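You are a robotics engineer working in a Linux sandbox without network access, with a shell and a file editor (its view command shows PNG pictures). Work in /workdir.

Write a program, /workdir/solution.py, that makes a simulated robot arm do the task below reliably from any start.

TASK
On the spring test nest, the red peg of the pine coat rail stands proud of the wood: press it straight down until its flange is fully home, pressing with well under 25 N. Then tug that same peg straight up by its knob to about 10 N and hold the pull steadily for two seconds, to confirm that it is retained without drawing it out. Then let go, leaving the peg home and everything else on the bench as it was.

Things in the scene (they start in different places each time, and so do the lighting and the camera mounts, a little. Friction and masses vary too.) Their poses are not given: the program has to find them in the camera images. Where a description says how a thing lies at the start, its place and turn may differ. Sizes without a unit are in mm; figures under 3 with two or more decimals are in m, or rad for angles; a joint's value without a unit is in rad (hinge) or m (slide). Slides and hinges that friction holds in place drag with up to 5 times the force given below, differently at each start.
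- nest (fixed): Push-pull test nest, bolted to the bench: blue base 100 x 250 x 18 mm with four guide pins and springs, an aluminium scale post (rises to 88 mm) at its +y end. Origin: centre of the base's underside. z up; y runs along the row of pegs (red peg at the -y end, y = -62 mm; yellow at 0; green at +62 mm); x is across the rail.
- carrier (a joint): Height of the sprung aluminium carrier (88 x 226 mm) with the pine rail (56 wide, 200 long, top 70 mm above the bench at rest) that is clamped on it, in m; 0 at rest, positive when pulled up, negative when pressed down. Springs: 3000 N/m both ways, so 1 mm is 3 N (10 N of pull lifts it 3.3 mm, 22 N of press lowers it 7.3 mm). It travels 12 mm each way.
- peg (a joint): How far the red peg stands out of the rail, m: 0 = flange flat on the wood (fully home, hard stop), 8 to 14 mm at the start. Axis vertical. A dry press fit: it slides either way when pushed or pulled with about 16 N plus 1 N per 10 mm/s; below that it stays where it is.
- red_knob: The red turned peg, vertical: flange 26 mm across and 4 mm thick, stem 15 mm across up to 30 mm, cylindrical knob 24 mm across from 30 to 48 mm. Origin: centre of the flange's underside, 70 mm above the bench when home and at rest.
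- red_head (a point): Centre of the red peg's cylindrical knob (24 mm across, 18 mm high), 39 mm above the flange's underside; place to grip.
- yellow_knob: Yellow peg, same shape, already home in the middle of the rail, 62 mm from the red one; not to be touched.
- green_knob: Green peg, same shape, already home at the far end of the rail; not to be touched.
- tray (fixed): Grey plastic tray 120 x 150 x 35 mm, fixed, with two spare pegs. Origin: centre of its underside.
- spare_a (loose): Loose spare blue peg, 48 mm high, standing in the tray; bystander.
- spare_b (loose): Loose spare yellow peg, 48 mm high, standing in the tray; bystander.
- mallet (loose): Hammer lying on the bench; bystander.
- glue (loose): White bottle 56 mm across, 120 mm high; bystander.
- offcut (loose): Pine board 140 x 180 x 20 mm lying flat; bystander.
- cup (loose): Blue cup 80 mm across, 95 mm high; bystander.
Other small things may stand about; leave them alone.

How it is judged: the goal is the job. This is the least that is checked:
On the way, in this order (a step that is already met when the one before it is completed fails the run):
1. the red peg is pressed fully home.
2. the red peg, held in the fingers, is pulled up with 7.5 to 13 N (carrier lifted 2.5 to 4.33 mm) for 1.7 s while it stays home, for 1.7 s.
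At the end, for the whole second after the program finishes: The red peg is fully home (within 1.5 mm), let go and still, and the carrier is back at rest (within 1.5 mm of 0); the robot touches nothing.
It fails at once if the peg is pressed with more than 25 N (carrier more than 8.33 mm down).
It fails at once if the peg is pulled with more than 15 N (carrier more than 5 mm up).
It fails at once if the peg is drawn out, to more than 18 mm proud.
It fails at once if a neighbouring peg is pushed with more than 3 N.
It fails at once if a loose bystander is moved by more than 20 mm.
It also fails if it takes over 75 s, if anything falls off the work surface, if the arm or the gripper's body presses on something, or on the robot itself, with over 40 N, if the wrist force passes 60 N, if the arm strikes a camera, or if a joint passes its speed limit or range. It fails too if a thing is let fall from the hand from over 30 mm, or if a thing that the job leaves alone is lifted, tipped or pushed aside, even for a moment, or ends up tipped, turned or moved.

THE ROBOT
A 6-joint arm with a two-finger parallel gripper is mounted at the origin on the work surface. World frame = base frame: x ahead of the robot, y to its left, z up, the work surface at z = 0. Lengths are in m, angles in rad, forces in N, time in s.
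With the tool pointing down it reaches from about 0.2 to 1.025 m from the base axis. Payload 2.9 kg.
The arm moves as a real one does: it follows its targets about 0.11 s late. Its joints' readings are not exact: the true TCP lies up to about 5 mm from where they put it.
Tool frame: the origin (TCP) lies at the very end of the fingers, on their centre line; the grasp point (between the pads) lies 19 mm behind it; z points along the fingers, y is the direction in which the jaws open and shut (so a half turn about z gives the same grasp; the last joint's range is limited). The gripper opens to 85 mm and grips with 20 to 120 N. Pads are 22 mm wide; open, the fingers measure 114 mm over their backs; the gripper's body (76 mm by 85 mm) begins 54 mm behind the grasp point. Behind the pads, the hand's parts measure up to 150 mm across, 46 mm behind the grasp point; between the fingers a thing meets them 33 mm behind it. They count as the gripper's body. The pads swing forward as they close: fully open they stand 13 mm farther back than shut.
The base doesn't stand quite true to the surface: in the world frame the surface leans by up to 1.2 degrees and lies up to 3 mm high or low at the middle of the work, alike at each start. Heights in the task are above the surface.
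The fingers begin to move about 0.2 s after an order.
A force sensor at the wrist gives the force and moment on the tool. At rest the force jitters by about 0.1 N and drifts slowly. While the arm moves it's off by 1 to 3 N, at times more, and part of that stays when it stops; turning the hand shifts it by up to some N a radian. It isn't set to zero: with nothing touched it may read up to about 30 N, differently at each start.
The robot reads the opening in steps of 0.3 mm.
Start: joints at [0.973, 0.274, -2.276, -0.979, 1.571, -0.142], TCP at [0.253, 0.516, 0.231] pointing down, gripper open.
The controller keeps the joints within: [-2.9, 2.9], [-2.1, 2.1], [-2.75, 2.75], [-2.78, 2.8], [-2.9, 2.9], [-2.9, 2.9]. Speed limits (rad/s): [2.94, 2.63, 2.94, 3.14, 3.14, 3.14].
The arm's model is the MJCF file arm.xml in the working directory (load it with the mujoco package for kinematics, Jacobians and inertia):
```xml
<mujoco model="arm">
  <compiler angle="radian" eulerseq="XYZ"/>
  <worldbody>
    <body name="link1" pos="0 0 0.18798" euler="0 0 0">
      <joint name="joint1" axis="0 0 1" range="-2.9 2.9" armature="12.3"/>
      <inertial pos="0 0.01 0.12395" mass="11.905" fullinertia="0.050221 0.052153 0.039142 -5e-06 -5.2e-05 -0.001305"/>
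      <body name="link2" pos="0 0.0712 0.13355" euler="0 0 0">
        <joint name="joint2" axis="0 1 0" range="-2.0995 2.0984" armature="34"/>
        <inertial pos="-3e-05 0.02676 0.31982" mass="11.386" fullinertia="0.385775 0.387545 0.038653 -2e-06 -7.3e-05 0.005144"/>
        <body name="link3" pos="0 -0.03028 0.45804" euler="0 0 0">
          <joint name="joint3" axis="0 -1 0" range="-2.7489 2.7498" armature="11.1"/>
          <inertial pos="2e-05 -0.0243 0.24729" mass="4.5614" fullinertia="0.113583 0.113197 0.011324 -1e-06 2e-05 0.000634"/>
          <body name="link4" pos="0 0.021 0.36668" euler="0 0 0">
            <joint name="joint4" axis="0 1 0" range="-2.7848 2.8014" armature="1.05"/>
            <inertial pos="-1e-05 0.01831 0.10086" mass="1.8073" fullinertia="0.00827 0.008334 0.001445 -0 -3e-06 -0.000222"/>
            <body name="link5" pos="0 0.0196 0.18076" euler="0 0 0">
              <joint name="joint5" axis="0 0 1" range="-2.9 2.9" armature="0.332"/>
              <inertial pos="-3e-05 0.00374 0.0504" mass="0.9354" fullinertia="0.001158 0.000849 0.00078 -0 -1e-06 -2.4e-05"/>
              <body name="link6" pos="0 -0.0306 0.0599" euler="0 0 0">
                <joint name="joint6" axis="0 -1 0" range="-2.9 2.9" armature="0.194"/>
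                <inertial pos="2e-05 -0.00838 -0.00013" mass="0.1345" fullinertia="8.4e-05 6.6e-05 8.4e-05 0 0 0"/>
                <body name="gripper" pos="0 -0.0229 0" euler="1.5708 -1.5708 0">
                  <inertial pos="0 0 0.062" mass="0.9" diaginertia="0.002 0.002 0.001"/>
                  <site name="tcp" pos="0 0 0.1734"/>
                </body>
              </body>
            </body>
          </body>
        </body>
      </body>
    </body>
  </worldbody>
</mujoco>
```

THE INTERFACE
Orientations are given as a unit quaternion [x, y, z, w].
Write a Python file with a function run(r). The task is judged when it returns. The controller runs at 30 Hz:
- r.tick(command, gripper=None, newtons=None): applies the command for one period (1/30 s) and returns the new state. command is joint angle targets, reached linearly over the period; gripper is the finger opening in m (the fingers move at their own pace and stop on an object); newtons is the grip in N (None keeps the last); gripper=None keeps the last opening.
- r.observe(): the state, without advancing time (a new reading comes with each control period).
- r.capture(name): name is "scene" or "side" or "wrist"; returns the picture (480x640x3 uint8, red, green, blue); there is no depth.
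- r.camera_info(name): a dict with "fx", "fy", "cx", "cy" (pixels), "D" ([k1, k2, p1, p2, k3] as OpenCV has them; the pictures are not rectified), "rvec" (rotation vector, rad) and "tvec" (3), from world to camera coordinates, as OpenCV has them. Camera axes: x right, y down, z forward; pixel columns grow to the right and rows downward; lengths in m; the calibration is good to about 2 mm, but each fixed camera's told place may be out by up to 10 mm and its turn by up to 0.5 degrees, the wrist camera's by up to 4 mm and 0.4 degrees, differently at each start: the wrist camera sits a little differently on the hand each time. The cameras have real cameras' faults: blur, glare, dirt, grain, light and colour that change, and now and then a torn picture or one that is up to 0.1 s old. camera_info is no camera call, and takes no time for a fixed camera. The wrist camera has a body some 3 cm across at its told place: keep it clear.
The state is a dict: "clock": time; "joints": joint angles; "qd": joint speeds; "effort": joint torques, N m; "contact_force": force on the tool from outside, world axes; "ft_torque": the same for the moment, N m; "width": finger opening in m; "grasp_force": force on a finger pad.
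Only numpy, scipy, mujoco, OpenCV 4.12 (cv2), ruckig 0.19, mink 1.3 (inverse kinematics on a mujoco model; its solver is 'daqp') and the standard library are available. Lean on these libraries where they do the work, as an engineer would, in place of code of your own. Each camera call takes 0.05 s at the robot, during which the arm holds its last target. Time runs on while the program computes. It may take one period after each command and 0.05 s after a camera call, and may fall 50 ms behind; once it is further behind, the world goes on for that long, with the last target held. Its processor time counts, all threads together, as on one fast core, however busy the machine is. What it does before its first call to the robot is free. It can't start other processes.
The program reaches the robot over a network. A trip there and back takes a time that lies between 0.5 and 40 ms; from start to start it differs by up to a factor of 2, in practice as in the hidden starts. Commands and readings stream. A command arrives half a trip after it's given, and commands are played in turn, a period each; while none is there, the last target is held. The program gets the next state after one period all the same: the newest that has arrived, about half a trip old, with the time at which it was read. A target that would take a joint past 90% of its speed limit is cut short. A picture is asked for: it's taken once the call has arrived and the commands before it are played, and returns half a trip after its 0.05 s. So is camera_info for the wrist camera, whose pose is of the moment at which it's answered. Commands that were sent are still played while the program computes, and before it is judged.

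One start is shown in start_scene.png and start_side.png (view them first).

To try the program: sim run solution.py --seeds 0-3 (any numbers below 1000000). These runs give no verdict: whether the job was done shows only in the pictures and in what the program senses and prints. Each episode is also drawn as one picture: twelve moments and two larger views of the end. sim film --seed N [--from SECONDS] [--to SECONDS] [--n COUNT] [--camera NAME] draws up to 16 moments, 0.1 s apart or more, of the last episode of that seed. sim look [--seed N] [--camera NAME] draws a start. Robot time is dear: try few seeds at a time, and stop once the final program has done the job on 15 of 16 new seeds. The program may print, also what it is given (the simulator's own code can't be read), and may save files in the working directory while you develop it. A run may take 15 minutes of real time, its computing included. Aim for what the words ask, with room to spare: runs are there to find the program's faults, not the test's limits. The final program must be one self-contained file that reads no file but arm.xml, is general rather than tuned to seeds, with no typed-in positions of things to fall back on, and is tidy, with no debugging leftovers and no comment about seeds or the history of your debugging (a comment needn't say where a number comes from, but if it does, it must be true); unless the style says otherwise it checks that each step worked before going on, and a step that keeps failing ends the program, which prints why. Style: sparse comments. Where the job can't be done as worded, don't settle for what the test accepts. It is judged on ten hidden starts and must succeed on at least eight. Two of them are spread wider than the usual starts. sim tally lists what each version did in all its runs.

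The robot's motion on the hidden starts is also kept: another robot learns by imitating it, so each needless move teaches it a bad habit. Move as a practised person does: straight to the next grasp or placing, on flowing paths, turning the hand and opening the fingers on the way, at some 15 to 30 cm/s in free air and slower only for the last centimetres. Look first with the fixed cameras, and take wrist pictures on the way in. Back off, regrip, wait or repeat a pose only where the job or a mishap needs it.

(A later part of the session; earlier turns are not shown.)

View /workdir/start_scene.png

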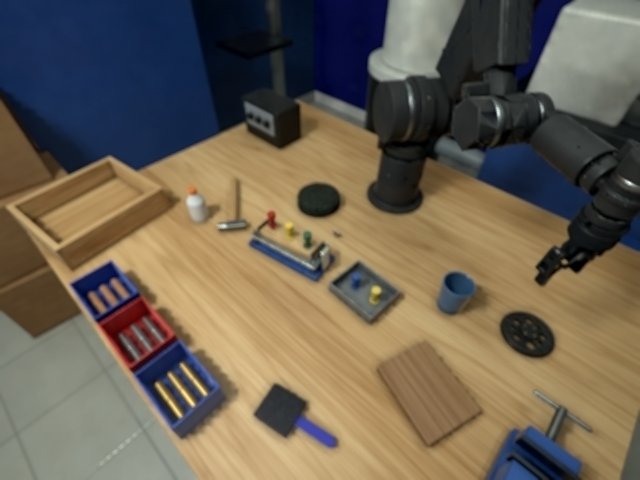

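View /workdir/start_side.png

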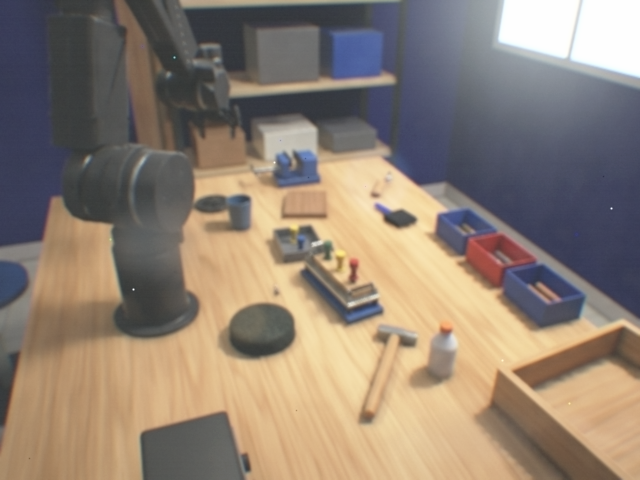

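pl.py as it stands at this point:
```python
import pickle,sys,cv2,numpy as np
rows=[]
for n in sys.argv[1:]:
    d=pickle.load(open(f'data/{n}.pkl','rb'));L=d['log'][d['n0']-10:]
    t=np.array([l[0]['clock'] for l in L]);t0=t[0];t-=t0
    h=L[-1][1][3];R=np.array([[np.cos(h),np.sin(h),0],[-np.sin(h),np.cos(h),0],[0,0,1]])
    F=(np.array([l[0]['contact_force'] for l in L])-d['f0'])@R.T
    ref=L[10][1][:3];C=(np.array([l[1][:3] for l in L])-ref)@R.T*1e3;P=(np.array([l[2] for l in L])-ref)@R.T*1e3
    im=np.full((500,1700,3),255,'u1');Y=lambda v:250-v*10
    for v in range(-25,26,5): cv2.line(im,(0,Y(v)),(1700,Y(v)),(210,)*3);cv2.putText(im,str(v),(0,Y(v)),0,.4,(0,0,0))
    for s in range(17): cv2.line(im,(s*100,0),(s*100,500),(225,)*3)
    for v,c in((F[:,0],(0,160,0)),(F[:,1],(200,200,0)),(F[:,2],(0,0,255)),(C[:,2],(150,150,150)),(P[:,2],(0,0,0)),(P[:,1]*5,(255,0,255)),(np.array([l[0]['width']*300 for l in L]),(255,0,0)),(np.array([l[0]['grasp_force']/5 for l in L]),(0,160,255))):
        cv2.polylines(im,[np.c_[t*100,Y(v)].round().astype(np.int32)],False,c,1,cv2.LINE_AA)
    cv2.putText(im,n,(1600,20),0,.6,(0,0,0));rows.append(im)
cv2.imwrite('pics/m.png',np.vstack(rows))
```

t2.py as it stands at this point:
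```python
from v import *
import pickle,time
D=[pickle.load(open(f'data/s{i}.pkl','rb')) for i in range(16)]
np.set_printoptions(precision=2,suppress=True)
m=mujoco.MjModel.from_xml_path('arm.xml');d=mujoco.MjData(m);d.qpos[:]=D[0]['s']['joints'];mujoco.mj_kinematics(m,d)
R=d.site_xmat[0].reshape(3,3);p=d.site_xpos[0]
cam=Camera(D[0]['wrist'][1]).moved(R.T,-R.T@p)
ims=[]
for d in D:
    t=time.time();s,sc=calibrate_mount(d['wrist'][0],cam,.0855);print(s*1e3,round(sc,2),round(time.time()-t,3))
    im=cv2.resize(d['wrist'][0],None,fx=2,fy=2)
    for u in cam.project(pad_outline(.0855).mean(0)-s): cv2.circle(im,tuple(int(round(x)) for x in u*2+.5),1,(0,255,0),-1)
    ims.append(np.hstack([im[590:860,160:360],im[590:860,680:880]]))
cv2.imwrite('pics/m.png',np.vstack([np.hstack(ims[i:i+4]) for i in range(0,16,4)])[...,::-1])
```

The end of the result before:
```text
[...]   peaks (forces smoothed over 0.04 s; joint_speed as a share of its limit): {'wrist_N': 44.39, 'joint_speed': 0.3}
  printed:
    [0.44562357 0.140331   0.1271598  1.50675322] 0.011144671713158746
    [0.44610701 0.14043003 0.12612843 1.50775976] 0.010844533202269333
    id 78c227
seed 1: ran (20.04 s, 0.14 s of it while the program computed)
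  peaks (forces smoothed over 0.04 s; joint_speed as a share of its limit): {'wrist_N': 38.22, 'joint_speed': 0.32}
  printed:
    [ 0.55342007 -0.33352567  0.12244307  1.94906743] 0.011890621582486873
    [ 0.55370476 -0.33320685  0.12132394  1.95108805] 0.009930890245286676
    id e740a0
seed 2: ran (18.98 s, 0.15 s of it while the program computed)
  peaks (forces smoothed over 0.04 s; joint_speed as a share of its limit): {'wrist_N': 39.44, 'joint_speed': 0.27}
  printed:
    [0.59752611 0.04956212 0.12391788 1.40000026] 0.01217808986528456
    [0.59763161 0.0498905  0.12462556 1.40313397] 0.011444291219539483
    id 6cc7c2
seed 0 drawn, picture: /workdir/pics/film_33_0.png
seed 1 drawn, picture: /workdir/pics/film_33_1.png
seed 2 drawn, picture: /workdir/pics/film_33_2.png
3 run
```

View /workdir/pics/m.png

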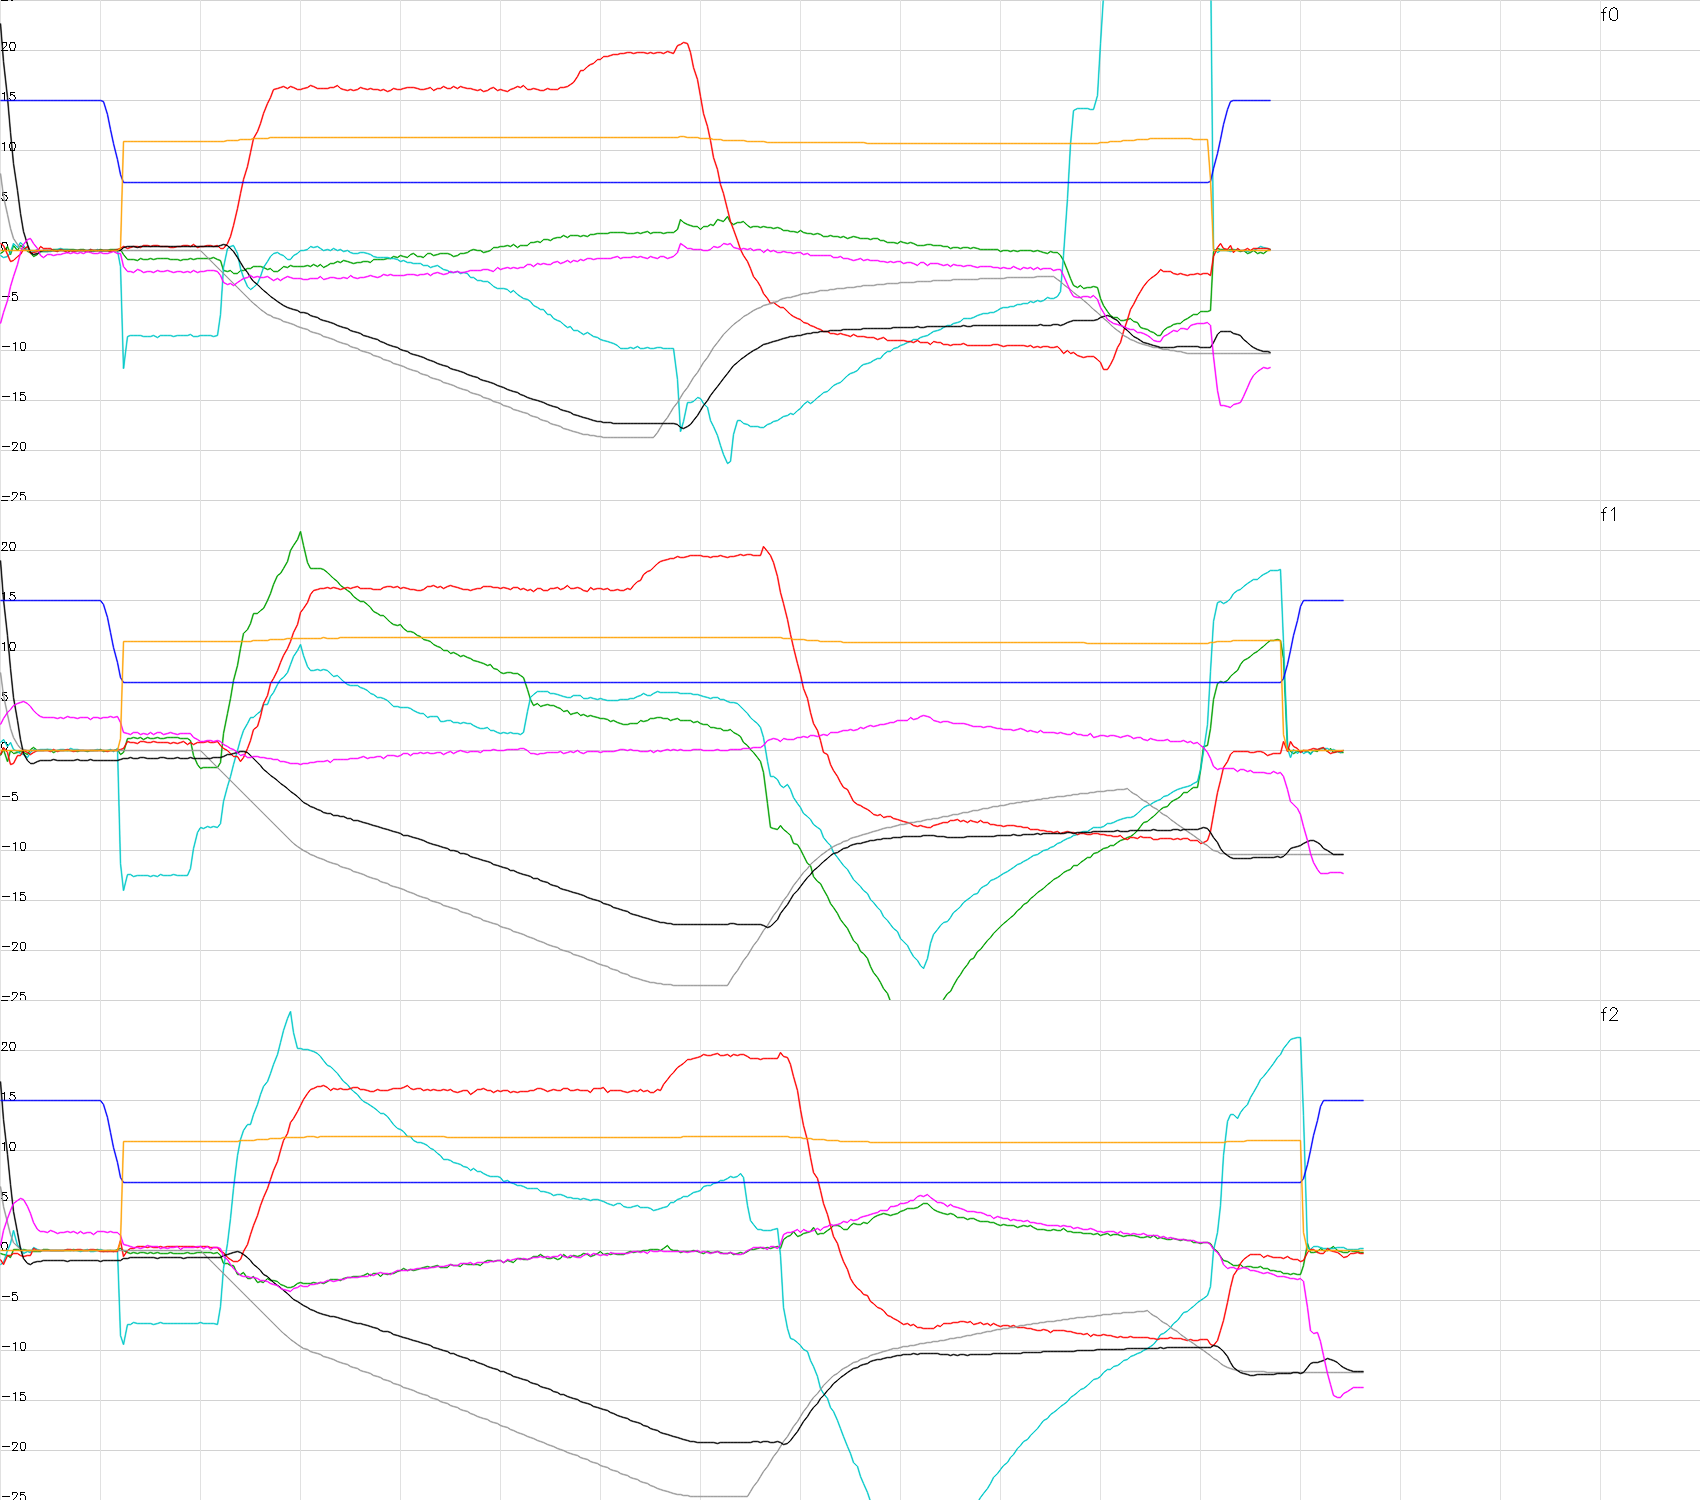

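```bash
cd /workdir; cat > pj.py <<'E'
import pickle,sys,cv2,numpy as np,mujoco,mink
exec(open('v.py').read()+open('mo.py').read());LOG=[]
class R:
    def observe(s): return s.s
    def tick(s,q,*a): s.q=q.copy();return s.s
rows=[]
for n in sys.argv[1:]:
    d=pickle.load(open(f'data/{n}.pkl','rb'));L=d['log']
    r=R();r.s=d['s'];a=Arm();a.connect(r);Q=[]
    for l in L:a.step(l[1]);Q.append(r.q)
    Q=np.array(Q);M=np.array([l[0]['joints'] for l in L]);E=np.array([l[0]['effort'] for l in L]);n0=d['n0']
    d['Q']=Q;pickle.dump(d,open(f'data/{n}.pkl','wb'))
    t=np.array([l[0]['clock'] for l in L]);t-=t[n0-10]
    for kind in (0,1):
        im=np.full((400,1500,3),255,'u1');Y=lambda v:200-v*(6 if kind==0 else 8)
        for v in range(-30,31,5): cv2.line(im,(0,Y(v)),(1700,Y(v)),(210,)*3);cv2.putText(im,str(v),(0,Y(v)),0,.4,(0,0,0))
        for j,c in enumerate(((0,160,0),(0,0,255),(255,0,0),(0,0,0),(255,0,255),(0,160,255))):
            for v,w in ((((Q[:,j]-Q[n0,j])*1e3*.7,1),((M[:,j]-Q[n0,j])*1e3*.7,2)) if kind==0 else ((E[:,j]-E[n0+14,j],1),)):
                cv2.polylines(im,[np.c_[t*100,Y(v)].round().astype(np.int32)],False,c,w,cv2.LINE_AA)
        rows.append(im)
    print(Q[n0])
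cv2.imwrite('pics/m.png',np.vstack(rows))
E
python pj.py f2 f0 f1; python pj.py f0 f1
```

View /workdir/pics/m.png

```text
[-0.05306713  0.66125112 -2.28214659 -1.37260504  1.57079591 -1.45620478]
[ 0.12977072  0.64530691 -2.64855032 -1.72306451  1.57079562 -1.37799272]
[-0.66820907  0.70102295 -2.15022574 -1.2804542   1.57079951 -2.6193008 ]
[ 0.12977072  0.64530691 -2.64855032 -1.72306451  1.57079562 -1.37799272]
[-0.66820907  0.70102295 -2.15022574 -1.2804542   1.57079951 -2.6193008 ]
```

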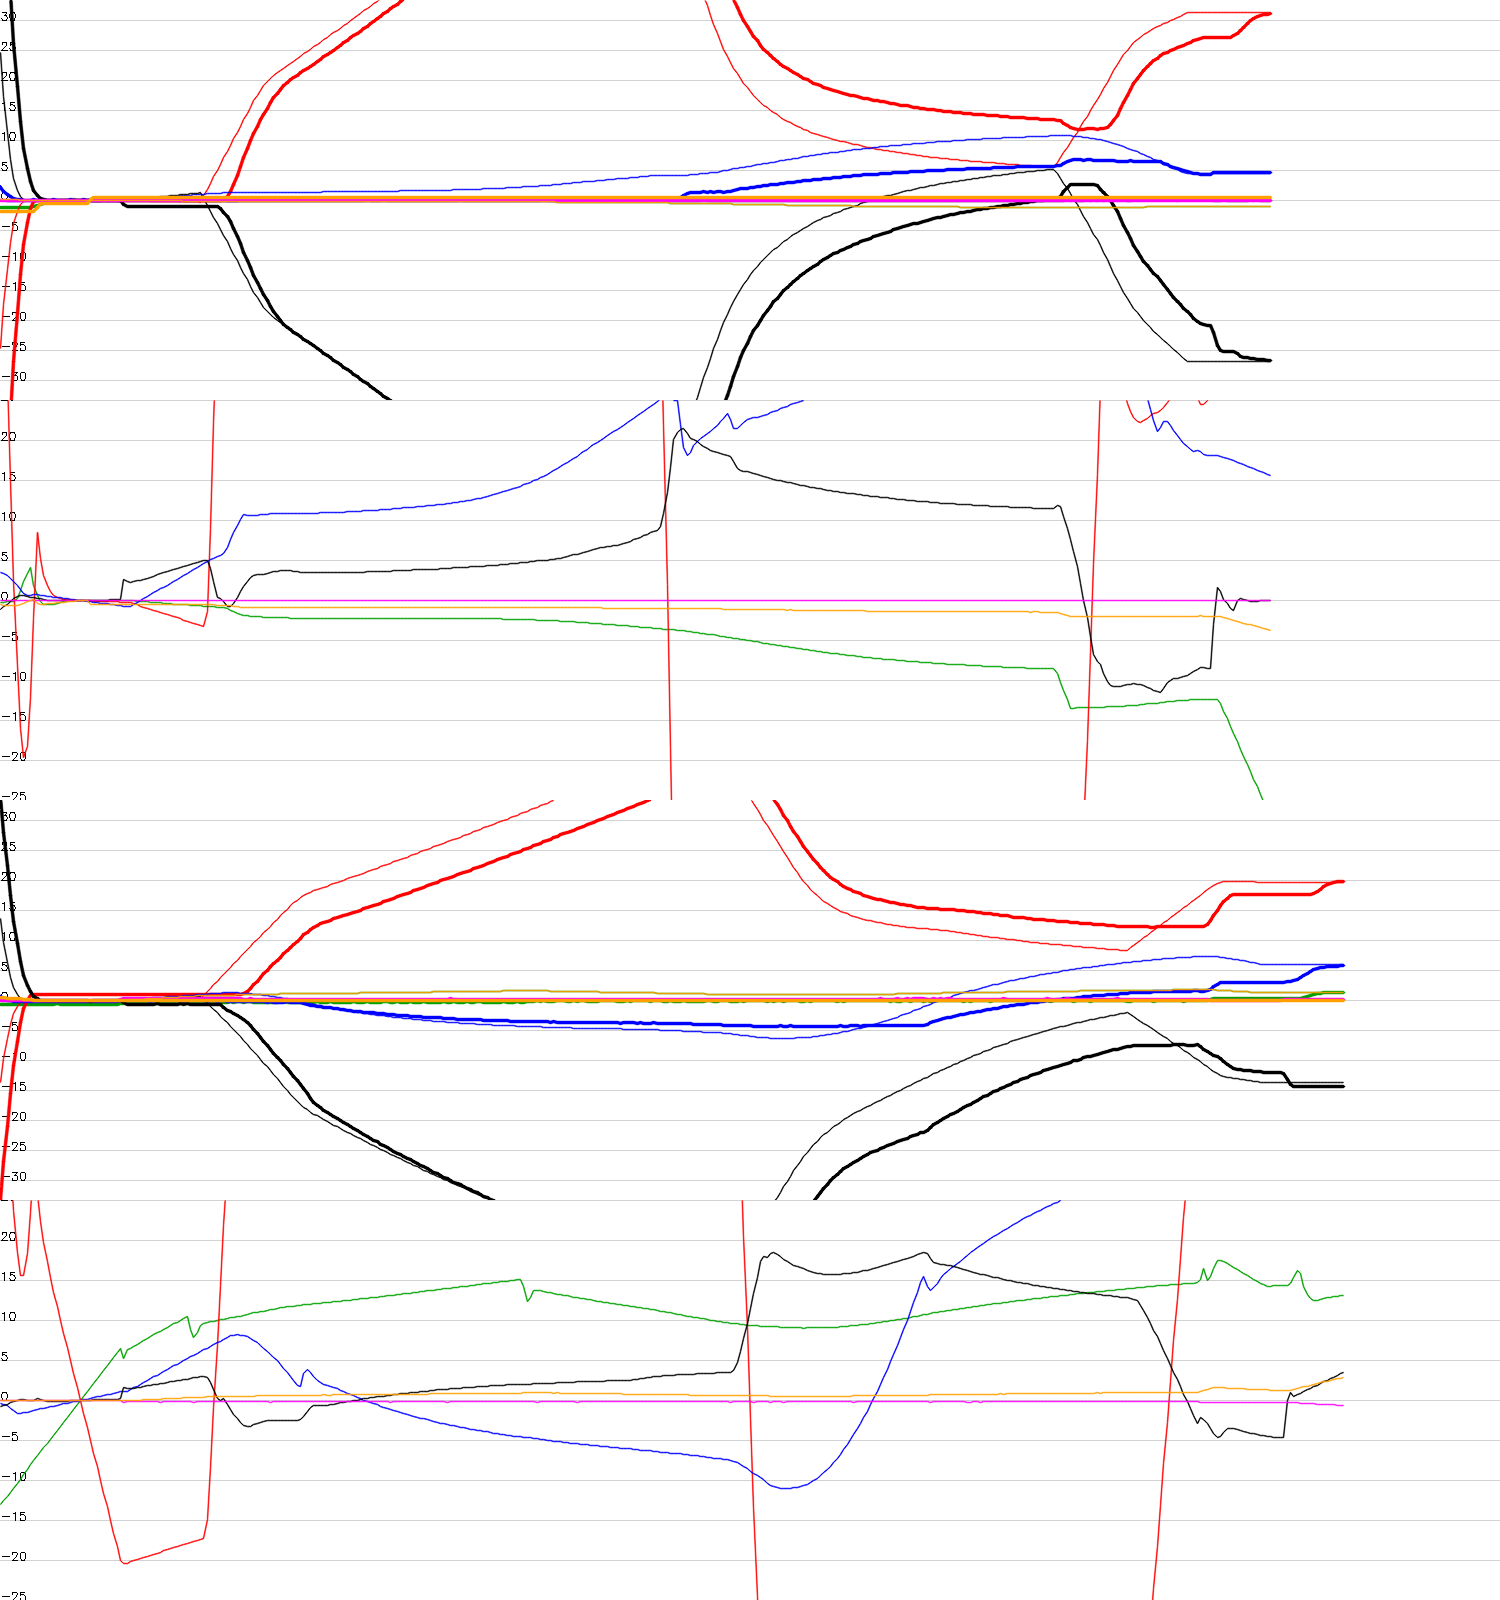

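```bash
cd /workdir; cat > pk.py <<'E'
import pickle,sys,numpy as np,mujoco
np.set_printoptions(precision=1,suppress=True,linewidth=200,floatmode='fixed')
m=mujoco.MjModel.from_xml_path('arm.xml');dd=mujoco.MjData(m)
for n in sys.argv[1:]:
    d=pickle.load(open(f'data/{n}.pkl','rb'));L=d['log'];Q=d['Q'];n0=d['n0']
    print(n,'t err(mrad) | vel mrad/s | effort-grav+ext | F')
    for k in list(range(20,n0,15))+list(range(n0,len(L),7)):
        s=L[k][0];dd.qpos[:]=s['joints'];mujoco.mj_forward(m,dd);J=np.zeros((3,6));mujoco.mj_jacSite(m,dd,J,None,0)
        F=s['contact_force']-d['f0']
        print(f"{s['clock']:5.1f}",*['['+' '.join(f'{x:6.1f}' for x in v)+']' for v in((Q[k]-s['joints'])[:4]*1e3,s['qd'][:4]*1e3,(s['effort']-dd.qfrc_bias)[:4],(J.T@F)[:4],F)])
E
python pk.py f0 f1
```

```text
f0 t err(mrad) | vel mrad/s | effort-grav+ext | F
  1.1 [ -70.6  -39.6  -60.7  -24.5] [-452.1 -214.9 -384.0 -169.3] [ -33.1  -79.2  -32.8   -7.1] [  -0.1   -0.2    0.9   -0.4] [   1.0    1.3    0.0]
  1.6 [ -96.9  -26.6  -38.9  -15.5] [-677.5 -184.2 -303.4 -117.7] [ -30.5  -45.8  -16.5   -6.6] [   0.7   -0.8    1.5   -0.7] [   0.4    2.4    1.4]
  2.1 [ -65.5   13.2    7.8   -5.6] [-566.2    0.9   -0.7  -47.7] [  -9.6   36.7   -3.7   -6.5] [  -0.1   -0.4    0.7   -0.3] [   0.7    0.0    0.8]
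  2.7 [  -0.6   27.0  -10.8  -35.0] [   0.4  145.8  -14.0 -126.0] [ -14.3   35.5  -24.2   -9.2] [   0.1    0.4   -0.4    0.2] [  -0.1    0.1   -0.8]
  3.2 [   8.9   47.5   -1.9  -48.3] [  36.5  453.8    0.2 -409.3] [  15.2   26.2  -11.4   -6.9] [  -0.2    0.3   -0.3    0.2] [  -0.1   -0.4   -0.6]
  3.8 [   1.7   65.7   -3.6  -62.0] [  -0.7  489.1  -34.4 -490.5] [  15.1   75.6  -15.5   -7.8] [  -0.2   -0.3    0.2   -0.2] [   0.2   -0.4    0.6]
  4.1 [   1.5    0.3   -0.1   -2.4] [   5.3   29.3    1.4  -46.6] [  17.1   11.1  -15.5   -6.0] [  -0.3    0.1   -0.1    0.1] [   0.0   -0.6   -0.2]
  4.4 [   0.0    0.0   -0.1    0.0] [   1.9   -1.0   -1.0   -0.5] [  14.9   13.8  -15.8   -6.4] [   0.1    0.1   -0.0    0.0] [  -0.1    0.1   -0.1]
  4.6 [  -0.0   -0.0   -0.1    0.0] [  -1.5    0.3    0.1   -0.9] [  15.3   13.4  -16.2   -6.4] [   0.0    0.0    0.0   -0.0] [   0.0    0.1   -0.0]
  4.8 [  -0.1   -0.1   -0.1    0.0] [   0.3   -0.3    0.3   -0.1] [  15.3   13.3  -16.6   -6.3] [   0.0   -0.0    0.0   -0.0] [  -0.0    0.0    0.0]
  5.1 [  -0.1   -0.0   -0.1    1.5] [   1.9    0.4    1.8   -3.4] [  15.3   13.2  -16.9   -4.0] [  -1.8   -1.9    4.9   -1.9] [   8.5   -1.5    0.2]
  5.3 [  -0.1   -0.1    0.3    2.1] [   1.1   -0.2   -0.6   -0.6] [  15.1   12.3  -15.5   -3.4] [  -1.8   -2.0    4.9   -2.0] [   8.5   -1.3    0.4]
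  5.5 [  -0.2   -0.2    0.7    2.6] [   0.0    0.7   -1.1   -0.3] [  14.8   11.3  -13.8   -2.5] [  -1.8   -2.0    4.9   -1.9] [   8.5   -1.4    0.3]
  5.8 [  -0.2   -0.4    1.2    3.1] [  -0.1   -1.7   -0.6    0.0] [  14.6   10.4  -12.1   -1.6] [  -1.8   -2.0    4.9   -2.0] [   8.5   -1.4    0.3]
  6.0 [  -0.3    8.6    1.6   -5.0] [   0.7    1.1   -1.9  -28.4] [  14.4   62.5  -10.5   -6.1] [  -1.5   -1.5    3.7   -1.4] [   6.4   -1.4    0.2]
  6.2 [  -0.3    8.9    1.6   -5.1] [  -0.5   65.4    1.3  -56.4] [  13.4   53.9   -5.2   -4.6] [  -1.3   -3.8    2.6   -2.2] [   2.6   -2.2    7.1]
  6.5 [  -0.3    6.3    1.8   -2.5] [   0.0   39.9   -2.1  -42.6] [  13.2   55.9   -4.8   -3.0] [  -1.0   -6.9    3.0   -3.7] [   1.0   -1.9   14.7]
  6.7 [  -0.4    3.9    1.8    0.1] [  -0.8   17.7    0.8  -18.1] [  13.1   55.3   -4.6   -2.7] [  -0.8   -7.7    3.2   -4.1] [   0.8   -1.6   16.4]
  6.9 [  -0.4    4.1    1.8    0.0] [   0.2   17.9    0.3  -14.3] [  13.1   57.7   -4.5   -2.9] [  -0.6   -7.4    2.5   -3.8] [  -0.4   -1.4   16.4]
  7.2 [  -0.4    4.1    1.9    0.1] [  -1.3   15.8   -1.0  -17.9] [  13.0   57.4   -4.3   -2.9] [  -0.5   -7.6    2.7   -3.9] [  -0.1   -1.1   16.5]
  7.4 [  -0.4    4.2    1.9    0.0] [   0.6   18.1    0.7  -19.0] [  13.0   57.8   -4.0   -2.8] [  -0.6   -7.5    2.8   -3.9] [   0.1   -1.2   16.3]
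  7.6 [  -0.4    4.2    2.0    0.1] [  -0.9   18.8    0.6  -15.7] [  13.0   57.6   -3.7   -2.7] [  -0.5   -7.5    3.0   -4.0] [   0.6   -1.0   16.1]
  7.9 [  -0.3    4.2    2.1    0.2] [  -0.3   17.6    0.4  -16.3] [  13.0   57.5   -3.4   -2.6] [  -0.5   -7.8    3.4   -4.2] [   1.2   -0.7   16.3]
  8.1 [  -0.3    4.2    2.2    0.4] [  -1.5   15.3   -0.0  -16.6] [  13.0   57.9   -3.0   -2.5] [  -0.4   -7.9    3.7   -4.3] [   1.7   -0.4   16.3]
  8.3 [  -0.4    4.2    2.3    0.4] [   0.4   17.1    0.6  -15.9] [  13.0   57.7   -2.6   -2.3] [  -0.7   -8.0    3.9   -4.4] [   2.1   -0.8   16.4]
  8.6 [  -0.4    4.2    2.4    0.6] [  -0.7   16.8    1.1  -14.6] [  13.0   58.1   -2.0   -2.1] [  -0.5   -8.1    4.4   -4.5] [   3.0   -0.2   16.0]
  8.8 [  -0.4    4.3    2.7    0.8] [   1.4   18.1   -0.2  -17.0] [  13.0   58.2   -1.2   -1.9] [  -0.5   -8.3    4.8   -4.7] [   3.8    0.1   16.1]
  9.0 [  -0.4    4.2    3.0    1.1] [  -0.7   16.2    0.9  -14.2] [  12.9   58.4   -0.1   -1.6] [  -0.6   -8.8    5.5   -5.1] [   4.8    0.2   16.5]
  9.3 [  -0.4    4.3    3.3    1.3] [   0.2   15.4    0.8  -18.3] [  12.8   59.0    1.3   -1.3] [  -0.6   -9.0    6.4   -5.4] [   6.5    0.7   16.2]
  9.5 [  -0.4    4.2    3.8    1.7] [   0.9   16.5    0.1  -18.6] [  12.6   59.1    3.1   -0.8] [  -0.6   -9.5    7.1   -5.8] [   7.7    1.0   16.6]
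  9.7 [  -0.5    3.1    4.3    3.3] [   0.9   11.1    0.7   -9.2] [  12.4   58.5    5.2    0.0] [  -0.7  -10.7    8.1   -6.5] [   8.7    1.1   18.7]
 10.0 [  -0.5    2.1    4.8    4.7] [  -1.0    2.3    0.6   -0.6] [  12.2   59.1    7.1    0.5] [  -0.8  -11.3    8.7   -6.9] [   9.6    1.2   19.6]
 10.2 [  -0.6    1.9    5.3    5.4] [  -0.7   -0.4    0.7    1.9] [  12.0   57.8    9.1    1.6] [  -0.9  -11.5    8.9   -7.0] [   9.8    1.1   19.8]
 10.4 [  -0.7   -5.0    5.5   12.5] [  -0.5   -1.1   -1.3   -1.3] [  11.7   37.8   10.9    4.5] [  -0.9  -11.5    8.9   -7.0] [   9.9    1.1   19.7]
 10.7 [  -0.7  -18.6    4.5   22.2] [   1.5  -48.1   11.5   76.3] [  11.4  -54.0    3.8   14.4] [  -1.4  -13.2   12.3   -8.5] [  15.4    1.6   20.7]
 10.9 [  -0.8  -18.8    4.5   21.0] [   0.4  -68.6   -0.1   75.1] [  11.0  -41.6    6.5   12.4] [  -1.7   -9.1   11.9   -6.5] [  17.1    1.5   11.0]
 11.1 [  -0.9  -16.4    5.2   18.1] [   0.3  -55.6    6.7   73.4] [  10.6  -41.9    6.4   10.9] [  -2.0   -5.3   11.3   -4.7] [  18.5    1.4    2.1]
 11.4 [  -1.0  -13.9    5.2   14.0] [   0.3  -31.4    2.9   39.9] [  10.1  -45.5    7.6    9.4] [  -1.9   -2.7    9.9   -3.3] [  17.7    1.3   -3.1]
 11.6 [  -1.1  -12.6    5.4   11.9] [  -1.0  -18.0    3.5   24.9] [   9.6  -47.3    8.5    8.6] [  -1.8   -1.3    8.9   -2.5] [  16.9    1.2   -5.7]
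 11.8 [  -1.2  -12.1    5.7   10.8] [   0.1  -12.7    2.3   18.3] [   9.2  -49.0    9.5    8.0] [  -1.8   -0.3    7.9   -1.8] [  15.5    0.8   -7.2]
 12.1 [  -1.3  -11.7    5.9    9.8] [   0.5   -8.2    3.8   12.5] [   8.8  -49.8   10.5    7.4] [  -1.7    0.5    6.9   -1.3] [  14.2    0.6   -8.1]
 12.3 [  -1.4  -11.5    6.2    9.3] [  -0.3   -5.5    2.2   10.2] [   8.4  -50.7   11.5    7.0] [  -1.5    1.1    5.8   -0.8] [  12.4    0.6   -8.6]
 12.5 [  -1.4  -11.5    6.4    8.8] [  -0.7   -4.4    0.7    9.1] [   8.1  -51.1   12.3    6.6] [  -1.3    1.5    5.0   -0.4] [  11.0    0.5   -8.7]
 12.8 [  -1.5  -11.4    6.5    8.4] [  -0.8   -5.1    2.2    7.8] [   7.8  -51.5   13.0    6.3] [  -1.3    1.9    4.1   -0.1] [   9.8    0.1   -9.0]
 13.0 [  -1.6  -11.4    6.7    8.1] [   0.6   -4.3    1.7    5.7] [   7.6  -51.9   13.7    6.0] [  -1.3    2.2    3.5    0.2] [   8.8   -0.1   -9.2]
 13.2 [  -1.6  -11.3    6.8    7.9] [  -1.3   -3.3    1.4    6.4] [   7.4  -52.2   14.2    5.8] [  -1.1    2.5    2.9    0.5] [   7.8   -0.1   -9.4]
 13.5 [  -1.6  -11.3    6.9    7.6] [   0.5   -1.8    2.0    6.1] [   7.2  -52.4   14.8    5.6] [  -1.0    2.8    2.3    0.7] [   6.8   -0.1   -9.5]
 13.7 [  -1.7  -11.3    7.0    7.4] [   0.1   -1.5    1.4    4.2] [   7.0  -52.6   15.2    5.4] [  -1.0    3.0    1.9    0.9] [   6.2   -0.3   -9.5]
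 13.9 [  -1.7  -11.3    7.1    7.3] [  -0.3   -2.3    1.1    4.7] [   6.9  -52.8   15.6    5.3] [  -0.9    3.1    1.6    1.0] [   5.6   -0.3   -9.5]
 14.2 [  -1.7  -11.3    7.2    7.2] [   0.3   -2.2    1.3    4.3] [   6.8  -52.9   15.9    5.2] [  -0.8    3.3    1.2    1.1] [   5.0   -0.3   -9.6]
 14.4 [  -1.8   -8.7    7.1    4.2] [   0.6  -10.8    9.3   26.6] [   5.1  -62.9   19.4    5.3] [  -0.9    3.6    0.6    1.4] [   4.1   -0.7   -9.9]
 14.6 [  -1.8    1.8    5.4   -7.6] [  -0.5    0.6    0.2   -0.7] [   1.9  -14.3   24.8   -6.3] [   0.7    8.3  -10.6    5.9] [ -14.4   -2.9  -10.7]
 14.9 [  -1.8   10.8    4.6  -15.1] [   1.5   13.6   -0.8  -24.8] [   2.0   52.9   21.8  -16.5] [   2.1   12.1  -19.2    9.4] [ -28.5   -4.3  -11.9]
 15.1 [  -1.7   10.3    2.8  -15.4] [  -0.1   43.0    0.4  -46.9] [   2.1   38.1   15.5  -16.8] [   3.0   11.1  -22.4    9.7] [ -35.9   -4.5   -5.9]
 15.3 [  -1.7    7.6    0.5  -13.7] [   0.2   18.7   -0.3  -24.8] [   2.4   38.1    6.9  -17.6] [   3.6   11.4  -26.2   10.6] [ -43.3   -5.5   -2.6]
 15.6 [  -1.6    7.2   -0.3  -12.2] [  -0.2    9.5   -6.1  -25.6] [   2.7   41.0    5.2  -16.1] [   3.0    9.8  -22.4    9.1] [ -36.9   -4.9   -2.4]
 15.8 [  -1.6    6.1    0.1   -9.0] [   0.5    7.8   -3.9  -13.4] [   2.9   39.2    3.2  -14.8] [   2.7    8.6  -19.4    7.9] [ -32.0   -4.1   -2.4]
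 16.0 [  -1.6    5.8   -0.3   -2.5] [  -0.4   -0.1    2.0   -1.3] [   1.4   50.5    2.5   -6.3] [   0.0   -0.1    0.0   -0.0] [  -0.0    0.1    0.2]
 16.3 [  -1.5    2.6   -0.3   -0.9] [  -0.7   22.4   -0.0   -1.7] [  -5.2   48.4    1.5   -6.4] [  -0.1   -0.1    0.0   -0.0] [   0.0   -0.3    0.2]
 16.5 [  -1.5    0.3   -0.3   -0.3] [  -0.3    0.4    0.4   -0.6] [ -11.8   49.0    0.4   -6.4] [   0.1   -0.0   -0.0   -0.0] [  -0.1    0.1    0.1]
f1 t err(mrad) | vel mrad/s | effort-grav+ext | F
  1.1 [ -64.5  -41.5  -59.9  -21.4] [-438.2 -248.5 -407.2 -156.8] [ -32.8  -80.3  -32.8   -7.0] [   0.7   -0.3   -1.0    0.3] [  -2.3   -1.4    1.0]
  1.6 [ -90.9  -32.4  -40.0  -10.6] [-672.6 -236.9 -325.3  -86.8] [ -30.9  -49.6  -17.0   -6.5] [   0.1    0.1   -0.7    0.3] [  -1.0   -0.7    0.0]
  2.1 [ -99.8   -4.5   -7.1   -4.8] [-765.6  -41.3  -73.6  -34.6] [ -28.7  -31.5  -12.2   -6.5] [   0.2    0.1   -0.9    0.3] [  -1.7   -0.2    0.3]
  2.6 [ -83.8   35.7   36.4    0.7] [-661.9  198.3  203.8   -1.1] [ -23.0   69.1   25.9   -6.1] [   0.3    0.8   -0.8    0.5] [  -0.1    0.8   -1.8]
  3.1 [ -58.9   47.5   65.0   24.6] [-467.7  302.5  428.6  124.9] [ -19.6   67.2   28.7    7.0] [  -0.9    0.8   -0.7    0.4] [  -0.9   -1.7   -1.5]
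  3.6 [ -24.0   43.4   69.1   32.9] [-230.9  308.4  524.7  214.1] [  -8.9   53.6   20.7    6.9] [  -0.8    0.7   -0.7    0.4] [  -1.1   -1.0   -1.1]
  4.1 [  -1.3   11.7   -3.6  -16.8] [  -3.8   89.5   -0.6  -85.0] [ -15.8   28.3   -2.6   -6.2] [  -0.1    0.2   -0.0    0.0] [   0.1   -0.2   -0.3]
  4.6 [  -2.7   24.9   -9.3  -34.7] [ -23.6  242.6  -80.9 -310.8] [ -16.1   48.5  -16.1   -6.9] [   0.4   -0.2    0.7   -0.3] [   1.6   -0.1    0.0]
  5.2 [   0.5   33.4   -2.3  -32.3] [  -2.0  265.3  -25.9 -257.9] [ -11.4   79.7  -17.0   -7.3] [  -0.1   -0.9    0.7   -0.4] [   0.3   -0.3    1.3]
  5.6 [   0.9   -1.5    0.2   -1.1] [   0.6   -1.4    0.2  -22.3] [  -4.6   31.4  -15.1   -6.3] [   0.0    0.2   -0.2    0.1] [  -0.2    0.2   -0.2]
  5.9 [   0.8   -1.5    0.1    0.1] [   0.3    1.6    1.4    0.5] [  -0.9   13.4  -14.5   -6.4] [  -0.0    0.0   -0.0    0.0] [   0.0   -0.0   -0.1]
  6.1 [   0.9   -1.5    0.2    0.1] [  -0.4    0.3    1.0    0.4] [   2.9    1.6  -13.9   -6.3] [  -0.0    0.0   -0.0    0.0] [  -0.1    0.0   -0.0]
  6.3 [   0.9   -1.5    0.2    0.1] [  -1.0    0.2   -0.9    0.4] [   6.7  -10.0  -13.2   -6.2] [  -0.0    0.0    0.0   -0.0] [   0.0   -0.0   -0.0]
  6.6 [   0.8   -1.4    0.2    1.0] [  -4.4    1.2   -0.2   -1.2] [   9.2  -18.7  -12.7   -4.7] [   6.9   -1.7    3.3   -1.4] [  11.1    5.7    0.9]
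  6.8 [   1.2   -1.3    0.7    1.3] [  -0.7    0.4   -0.5    0.6] [  10.9  -17.7  -11.1   -4.4] [   6.9   -1.7    3.3   -1.4] [  11.3    5.8    0.8]
  7.0 [   1.4   -1.2    1.0    1.5] [  -0.4    0.1    0.1    1.2] [  12.4  -16.8   -9.5   -3.9] [   6.9   -1.7    3.2   -1.3] [  11.1    5.8    0.8]
  7.3 [   1.5   -1.1    1.5    1.9] [   3.2   -0.4   -1.5   -0.0] [  11.4  -15.9   -8.0   -3.4] [   3.7   -1.7    3.3   -1.4] [   8.2    1.8    0.8]
  7.5 [   1.6    4.0    1.8   -2.7] [  -1.6   -0.3   -0.7  -18.0] [  12.9   16.0   -6.4   -6.3] [   3.3   -1.4    2.9   -1.2] [   7.3    1.6    0.5]
  7.7 [   1.7    9.6    2.1   -5.1] [  -0.6   11.4   -1.0  -19.4] [  13.5   59.0   -5.7   -9.4] [   3.6    3.0   -6.7    2.7] [  -6.2   10.2   -0.7]
  8.0 [   1.8    9.7    1.5   -5.1] [   0.1   24.6   -0.5  -28.7] [  14.1   50.8   -7.6   -8.8] [   3.5   -0.0   -7.0    2.1] [  -9.8   12.3    5.5]
  8.2 [   2.0    9.9    0.6   -5.1] [   0.2   21.7    0.1  -27.5] [  14.6   54.1  -10.6   -8.7] [   3.4   -2.0   -8.8    2.3] [ -15.4   15.4   10.9]
  8.4 [   2.0    8.7    0.3   -2.8] [  -0.6   14.5   -4.4  -26.9] [  14.9   54.7  -10.5   -7.0] [   3.0   -5.6   -6.0    0.6] [ -14.2   13.9   16.0]
  8.7 [   2.1    8.4    0.0   -1.9] [   0.1    6.9   -4.1  -12.4] [  15.3   57.0  -12.0   -6.7] [   2.8   -6.1   -5.2    0.2] [ -13.2   13.0   16.2]
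  8.9 [   2.2    8.5   -0.2   -1.5] [   1.8    8.3   -1.9  -13.3] [  15.6   57.6  -13.1   -6.2] [   2.6   -6.6   -3.8   -0.3] [ -11.4   11.5   16.2]
  9.1 [   2.2    8.7   -0.5   -1.2] [  -0.0    8.7   -1.2  -14.2] [  15.9   58.0  -14.1   -5.7] [   2.6   -7.1   -2.7   -0.8] [  -9.8   10.6   16.3]
  9.4 [   2.3    8.7   -0.6   -0.9] [   0.5    8.3   -2.3  -11.5] [  16.2   58.2  -15.0   -5.4] [   2.4   -7.5   -1.7   -1.1] [  -8.4    9.5   16.2]
  9.6 [   2.4    8.7   -0.8   -0.7] [  -0.6    7.4   -2.2  -13.2] [  16.6   58.7  -15.7   -5.1] [   2.5   -7.8   -0.9   -1.5] [  -7.2    8.9   16.4]
  9.8 [   2.4    8.7   -0.9   -0.4] [  -0.2    9.1   -0.4  -12.0] [  17.0   58.8  -16.3   -4.8] [   2.4   -8.2   -0.2   -1.8] [  -6.2    8.1   16.4]
 10.1 [   2.5    8.8   -1.0   -0.3] [  -0.2    8.6    0.0  -13.4] [  17.3   59.1  -16.8   -4.6] [   2.3   -8.3    0.3   -1.9] [  -5.4    7.5   16.2]
 10.3 [   2.6    8.8   -1.1   -0.1] [  -0.7    9.1   -0.7   -9.5] [  17.7   59.0  -17.2   -4.4] [   2.2   -8.6    1.0   -2.2] [  -4.4    6.6   16.2]
 10.5 [   2.7    8.9   -1.2   -0.0] [   1.4    8.7   -0.4  -10.7] [  17.1   59.3  -17.6   -4.2] [   1.9   -8.6    1.2   -2.3] [  -4.4    6.1   16.2]
 10.8 [   2.4    9.0   -1.2    0.0] [   1.0   11.2    0.0  -10.1] [  16.4   59.4  -17.8   -4.1] [  -1.2   -8.6    1.3   -2.3] [  -7.1    2.1   16.0]
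 11.0 [   2.3    8.8   -1.3    0.1] [   0.7    9.8   -1.0  -10.0] [  15.9   59.4  -18.2   -4.0] [  -1.3   -9.0    2.0   -2.6] [  -6.3    1.4   16.2]
 11.2 [   2.2    8.9   -1.4    0.2] [   0.5   10.0   -0.6   -9.6] [  15.4   59.8  -18.4   -3.9] [  -1.4   -9.0    2.1   -2.7] [  -6.1    1.2   16.1]
 11.5 [   2.1    9.0   -1.4    0.3] [  -0.5   11.0   -2.2   -9.4] [  14.9   59.7  -18.6   -3.8] [  -1.5   -9.1    2.5   -2.8] [  -5.7    0.7   16.1]
 11.7 [   1.9    8.9   -1.5    0.5] [   0.7    9.4    1.6  -11.7] [  14.5   60.0  -18.9   -3.6] [  -1.7   -9.6    2.5   -2.9] [  -6.2    0.7   17.0]
 11.9 [   1.9    8.3   -1.6    1.3] [  -0.2    5.8   -0.2   -5.8] [  13.9   60.2  -19.1   -3.2] [  -1.7  -10.8    2.9   -3.3] [  -6.6    0.8   19.0]
 12.2 [   1.8    7.9   -1.8    1.8] [  -0.2    2.1   -0.6   -2.5] [  13.4   60.7  -19.4   -3.0] [  -1.7  -11.1    3.2   -3.5] [  -6.4    0.7   19.4]
 12.4 [   1.6    7.8   -1.8    2.0] [  -0.4    0.8   -0.3    0.6] [  12.9   60.4  -19.8   -2.9] [  -1.8  -11.3    3.7   -3.7] [  -5.7    0.2   19.3]
 12.6 [   1.6    5.2   -2.1    4.5] [   1.8    0.4    0.2   -0.4] [  12.5   56.6  -20.2   -2.5] [  -1.8  -11.5    4.1   -3.8] [  -5.2   -0.1   19.4]
 12.9 [   1.5   -3.8   -2.6   12.8] [  -1.0    0.1    1.6   -0.4] [  12.2  -21.5  -22.0    9.1] [  -1.7  -12.3    6.0   -4.6] [  -2.3   -1.6   19.5]
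 13.1 [   1.4   -8.8   -2.9   15.7] [   0.6  -38.7    0.7   43.7] [  12.0  -41.2  -23.7   11.7] [  -1.2  -12.2   10.0   -5.7] [   6.0   -5.7   15.8]
 13.3 [   1.5   -8.4   -2.8   14.4] [  -0.5  -34.9    0.3   39.5] [  11.9  -43.8  -23.6   10.2] [  -0.9   -6.9    9.2   -4.3] [   9.7   -7.4    6.2]
 13.6 [   1.4   -7.0   -2.1   12.4] [  -0.1  -20.3    0.7   24.2] [  12.0  -45.5  -21.7    9.5] [  -1.0   -3.8    9.8   -3.8] [  13.9  -10.1   -0.4]
 13.8 [   1.5   -6.1   -1.1   11.6] [   0.6  -12.6   -0.1   14.5] [  12.2  -47.4  -18.0    9.6] [  -0.8   -2.4   11.3   -3.9] [  18.4  -12.5   -4.5]
 14.0 [   1.5   -5.6    0.3   11.5] [   0.8   -6.5    0.2    7.5] [  12.5  -47.8  -12.9   10.2] [  -0.9   -2.3   13.4   -4.5] [  22.4  -15.0   -6.4]
 14.3 [   1.7   -5.3    2.1   11.9] [  -0.3   -4.7   -0.2    8.9] [  13.0  -47.5   -6.4   11.1] [  -0.9   -3.1   16.1   -5.5] [  26.6  -17.7   -6.9]
 14.5 [   1.8   -5.0    4.1   12.5] [   0.4   -3.2    0.9    8.3] [  13.5  -46.3    1.5   12.1] [  -0.9   -4.0   19.1   -6.6] [  31.3  -20.4   -7.5]
 14.7 [   1.9   -5.1    4.6   11.7] [   0.6   -0.5    4.8   14.2] [  14.0  -48.2    2.5   10.7] [  -0.9   -2.6   15.1   -5.1] [  25.2  -16.7   -7.2]
 15.0 [   2.0   -5.4    5.1   11.2] [   0.8   -3.4    4.4   14.9] [  14.5  -49.1    4.8    9.9] [  -0.7   -1.6   12.7   -4.2] [  21.8  -14.4   -7.2]
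 15.2 [   2.1   -5.5    5.6   10.6] [  -0.0   -3.2    4.6   12.3] [  14.9  -49.9    6.9    9.2] [  -0.6   -0.6   10.7   -3.4] [  19.1  -12.5   -7.4]
 15.4 [   2.1   -5.5    6.0   10.0] [  -1.0   -4.0    6.9    9.1] [  15.3  -50.6    8.6    8.6] [  -0.4    0.0    9.2   -2.8] [  17.0  -11.0   -7.5]
 15.7 [   2.2   -5.5    6.3    9.5] [   0.4   -2.2    4.0    9.4] [  15.6  -51.4   10.2    8.1] [  -0.2    0.9    7.5   -2.1] [  14.9   -9.4   -7.9]
 15.9 [   2.3   -5.6    6.7    9.1] [   0.2   -1.4    2.9    7.7] [  16.0  -52.0   11.5    7.6] [  -0.2    1.6    6.1   -1.5] [  13.1   -8.2   -8.3]
 16.1 [   2.4   -5.6    6.9    8.7] [  -0.3   -1.0    3.0    5.0] [  16.3  -52.6   12.6    7.2] [  -0.1    2.1    5.1   -1.1] [  11.6   -7.2   -8.3]
 16.4 [   2.4   -5.7    7.1    8.4] [   0.1   -2.0    1.5    6.4] [  16.6  -53.1   13.6    6.8] [   0.0    2.6    4.1   -0.7] [  10.4   -6.3   -8.5]
 16.6 [   2.5   -5.1    7.3    7.5] [   0.7   -1.3    2.1    7.8] [  16.9  -53.5   14.5    6.5] [   0.1    3.0    3.3   -0.4] [   9.4   -5.5   -8.7]
 16.8 [   2.6   -0.8    7.7    3.7] [  -0.4   -1.2   -0.4    0.3] [  17.2  -21.3   16.0    2.5] [   0.1    3.7    1.8    0.2] [   7.2   -4.2   -8.9]
 17.1 [   2.6    3.4    8.0   -0.2] [  -1.0    1.6    1.9   -0.9] [  17.4   14.8   17.3   -3.7] [   0.1    4.2    0.6    0.7] [   5.4   -3.0   -8.8]
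 17.3 [   2.6    7.6    8.2   -3.6] [   0.1   -0.6   -0.9  -19.2] [  18.0   52.3   19.5   -8.4] [   0.2    5.3   -1.6    1.6] [   2.6   -1.1   -9.3]
 17.5 [   2.0    4.7    5.9   -3.6] [  -1.2   27.4   -0.2  -23.8] [  20.2   40.0   25.5  -10.2] [  -4.9    4.2   -8.3    3.4] [ -16.2    0.9   -1.7]
 17.8 [   1.6    3.0    5.0   -2.3] [  -0.9   -1.1   -0.2   -4.8] [  18.5   44.8   22.3  -10.3] [  -5.0    4.0   -9.5    3.7] [ -18.9    2.3   -0.1]
 18.0 [   1.4    2.9    4.5   -2.3] [  -0.1    0.6    0.5   -1.6] [  17.2   43.2   18.8  -10.8] [  -5.0    4.7  -10.9    4.3] [ -20.8    3.5   -0.4]
 18.2 [   1.3    2.9    3.9    0.9] [   1.6   -0.9    4.5    0.9] [  18.3   47.4   19.0   -5.8] [  -0.1   -0.3    0.2   -0.1] [   0.0   -0.3    0.4]
 18.5 [   0.2    2.2    1.1    0.9] [   3.8   15.4    8.1   -1.7] [  15.4   54.2   16.7   -4.4] [  -0.1   -0.1    0.0   -0.0] [  -0.1   -0.1    0.1]
 18.7 [  -0.1   -0.1    0.4    0.9] [  -0.5   -0.1    2.5    1.1] [  15.9   49.3   17.9   -3.0] [   0.0    0.0    0.1   -0.0] [   0.2   -0.1   -0.1]
```

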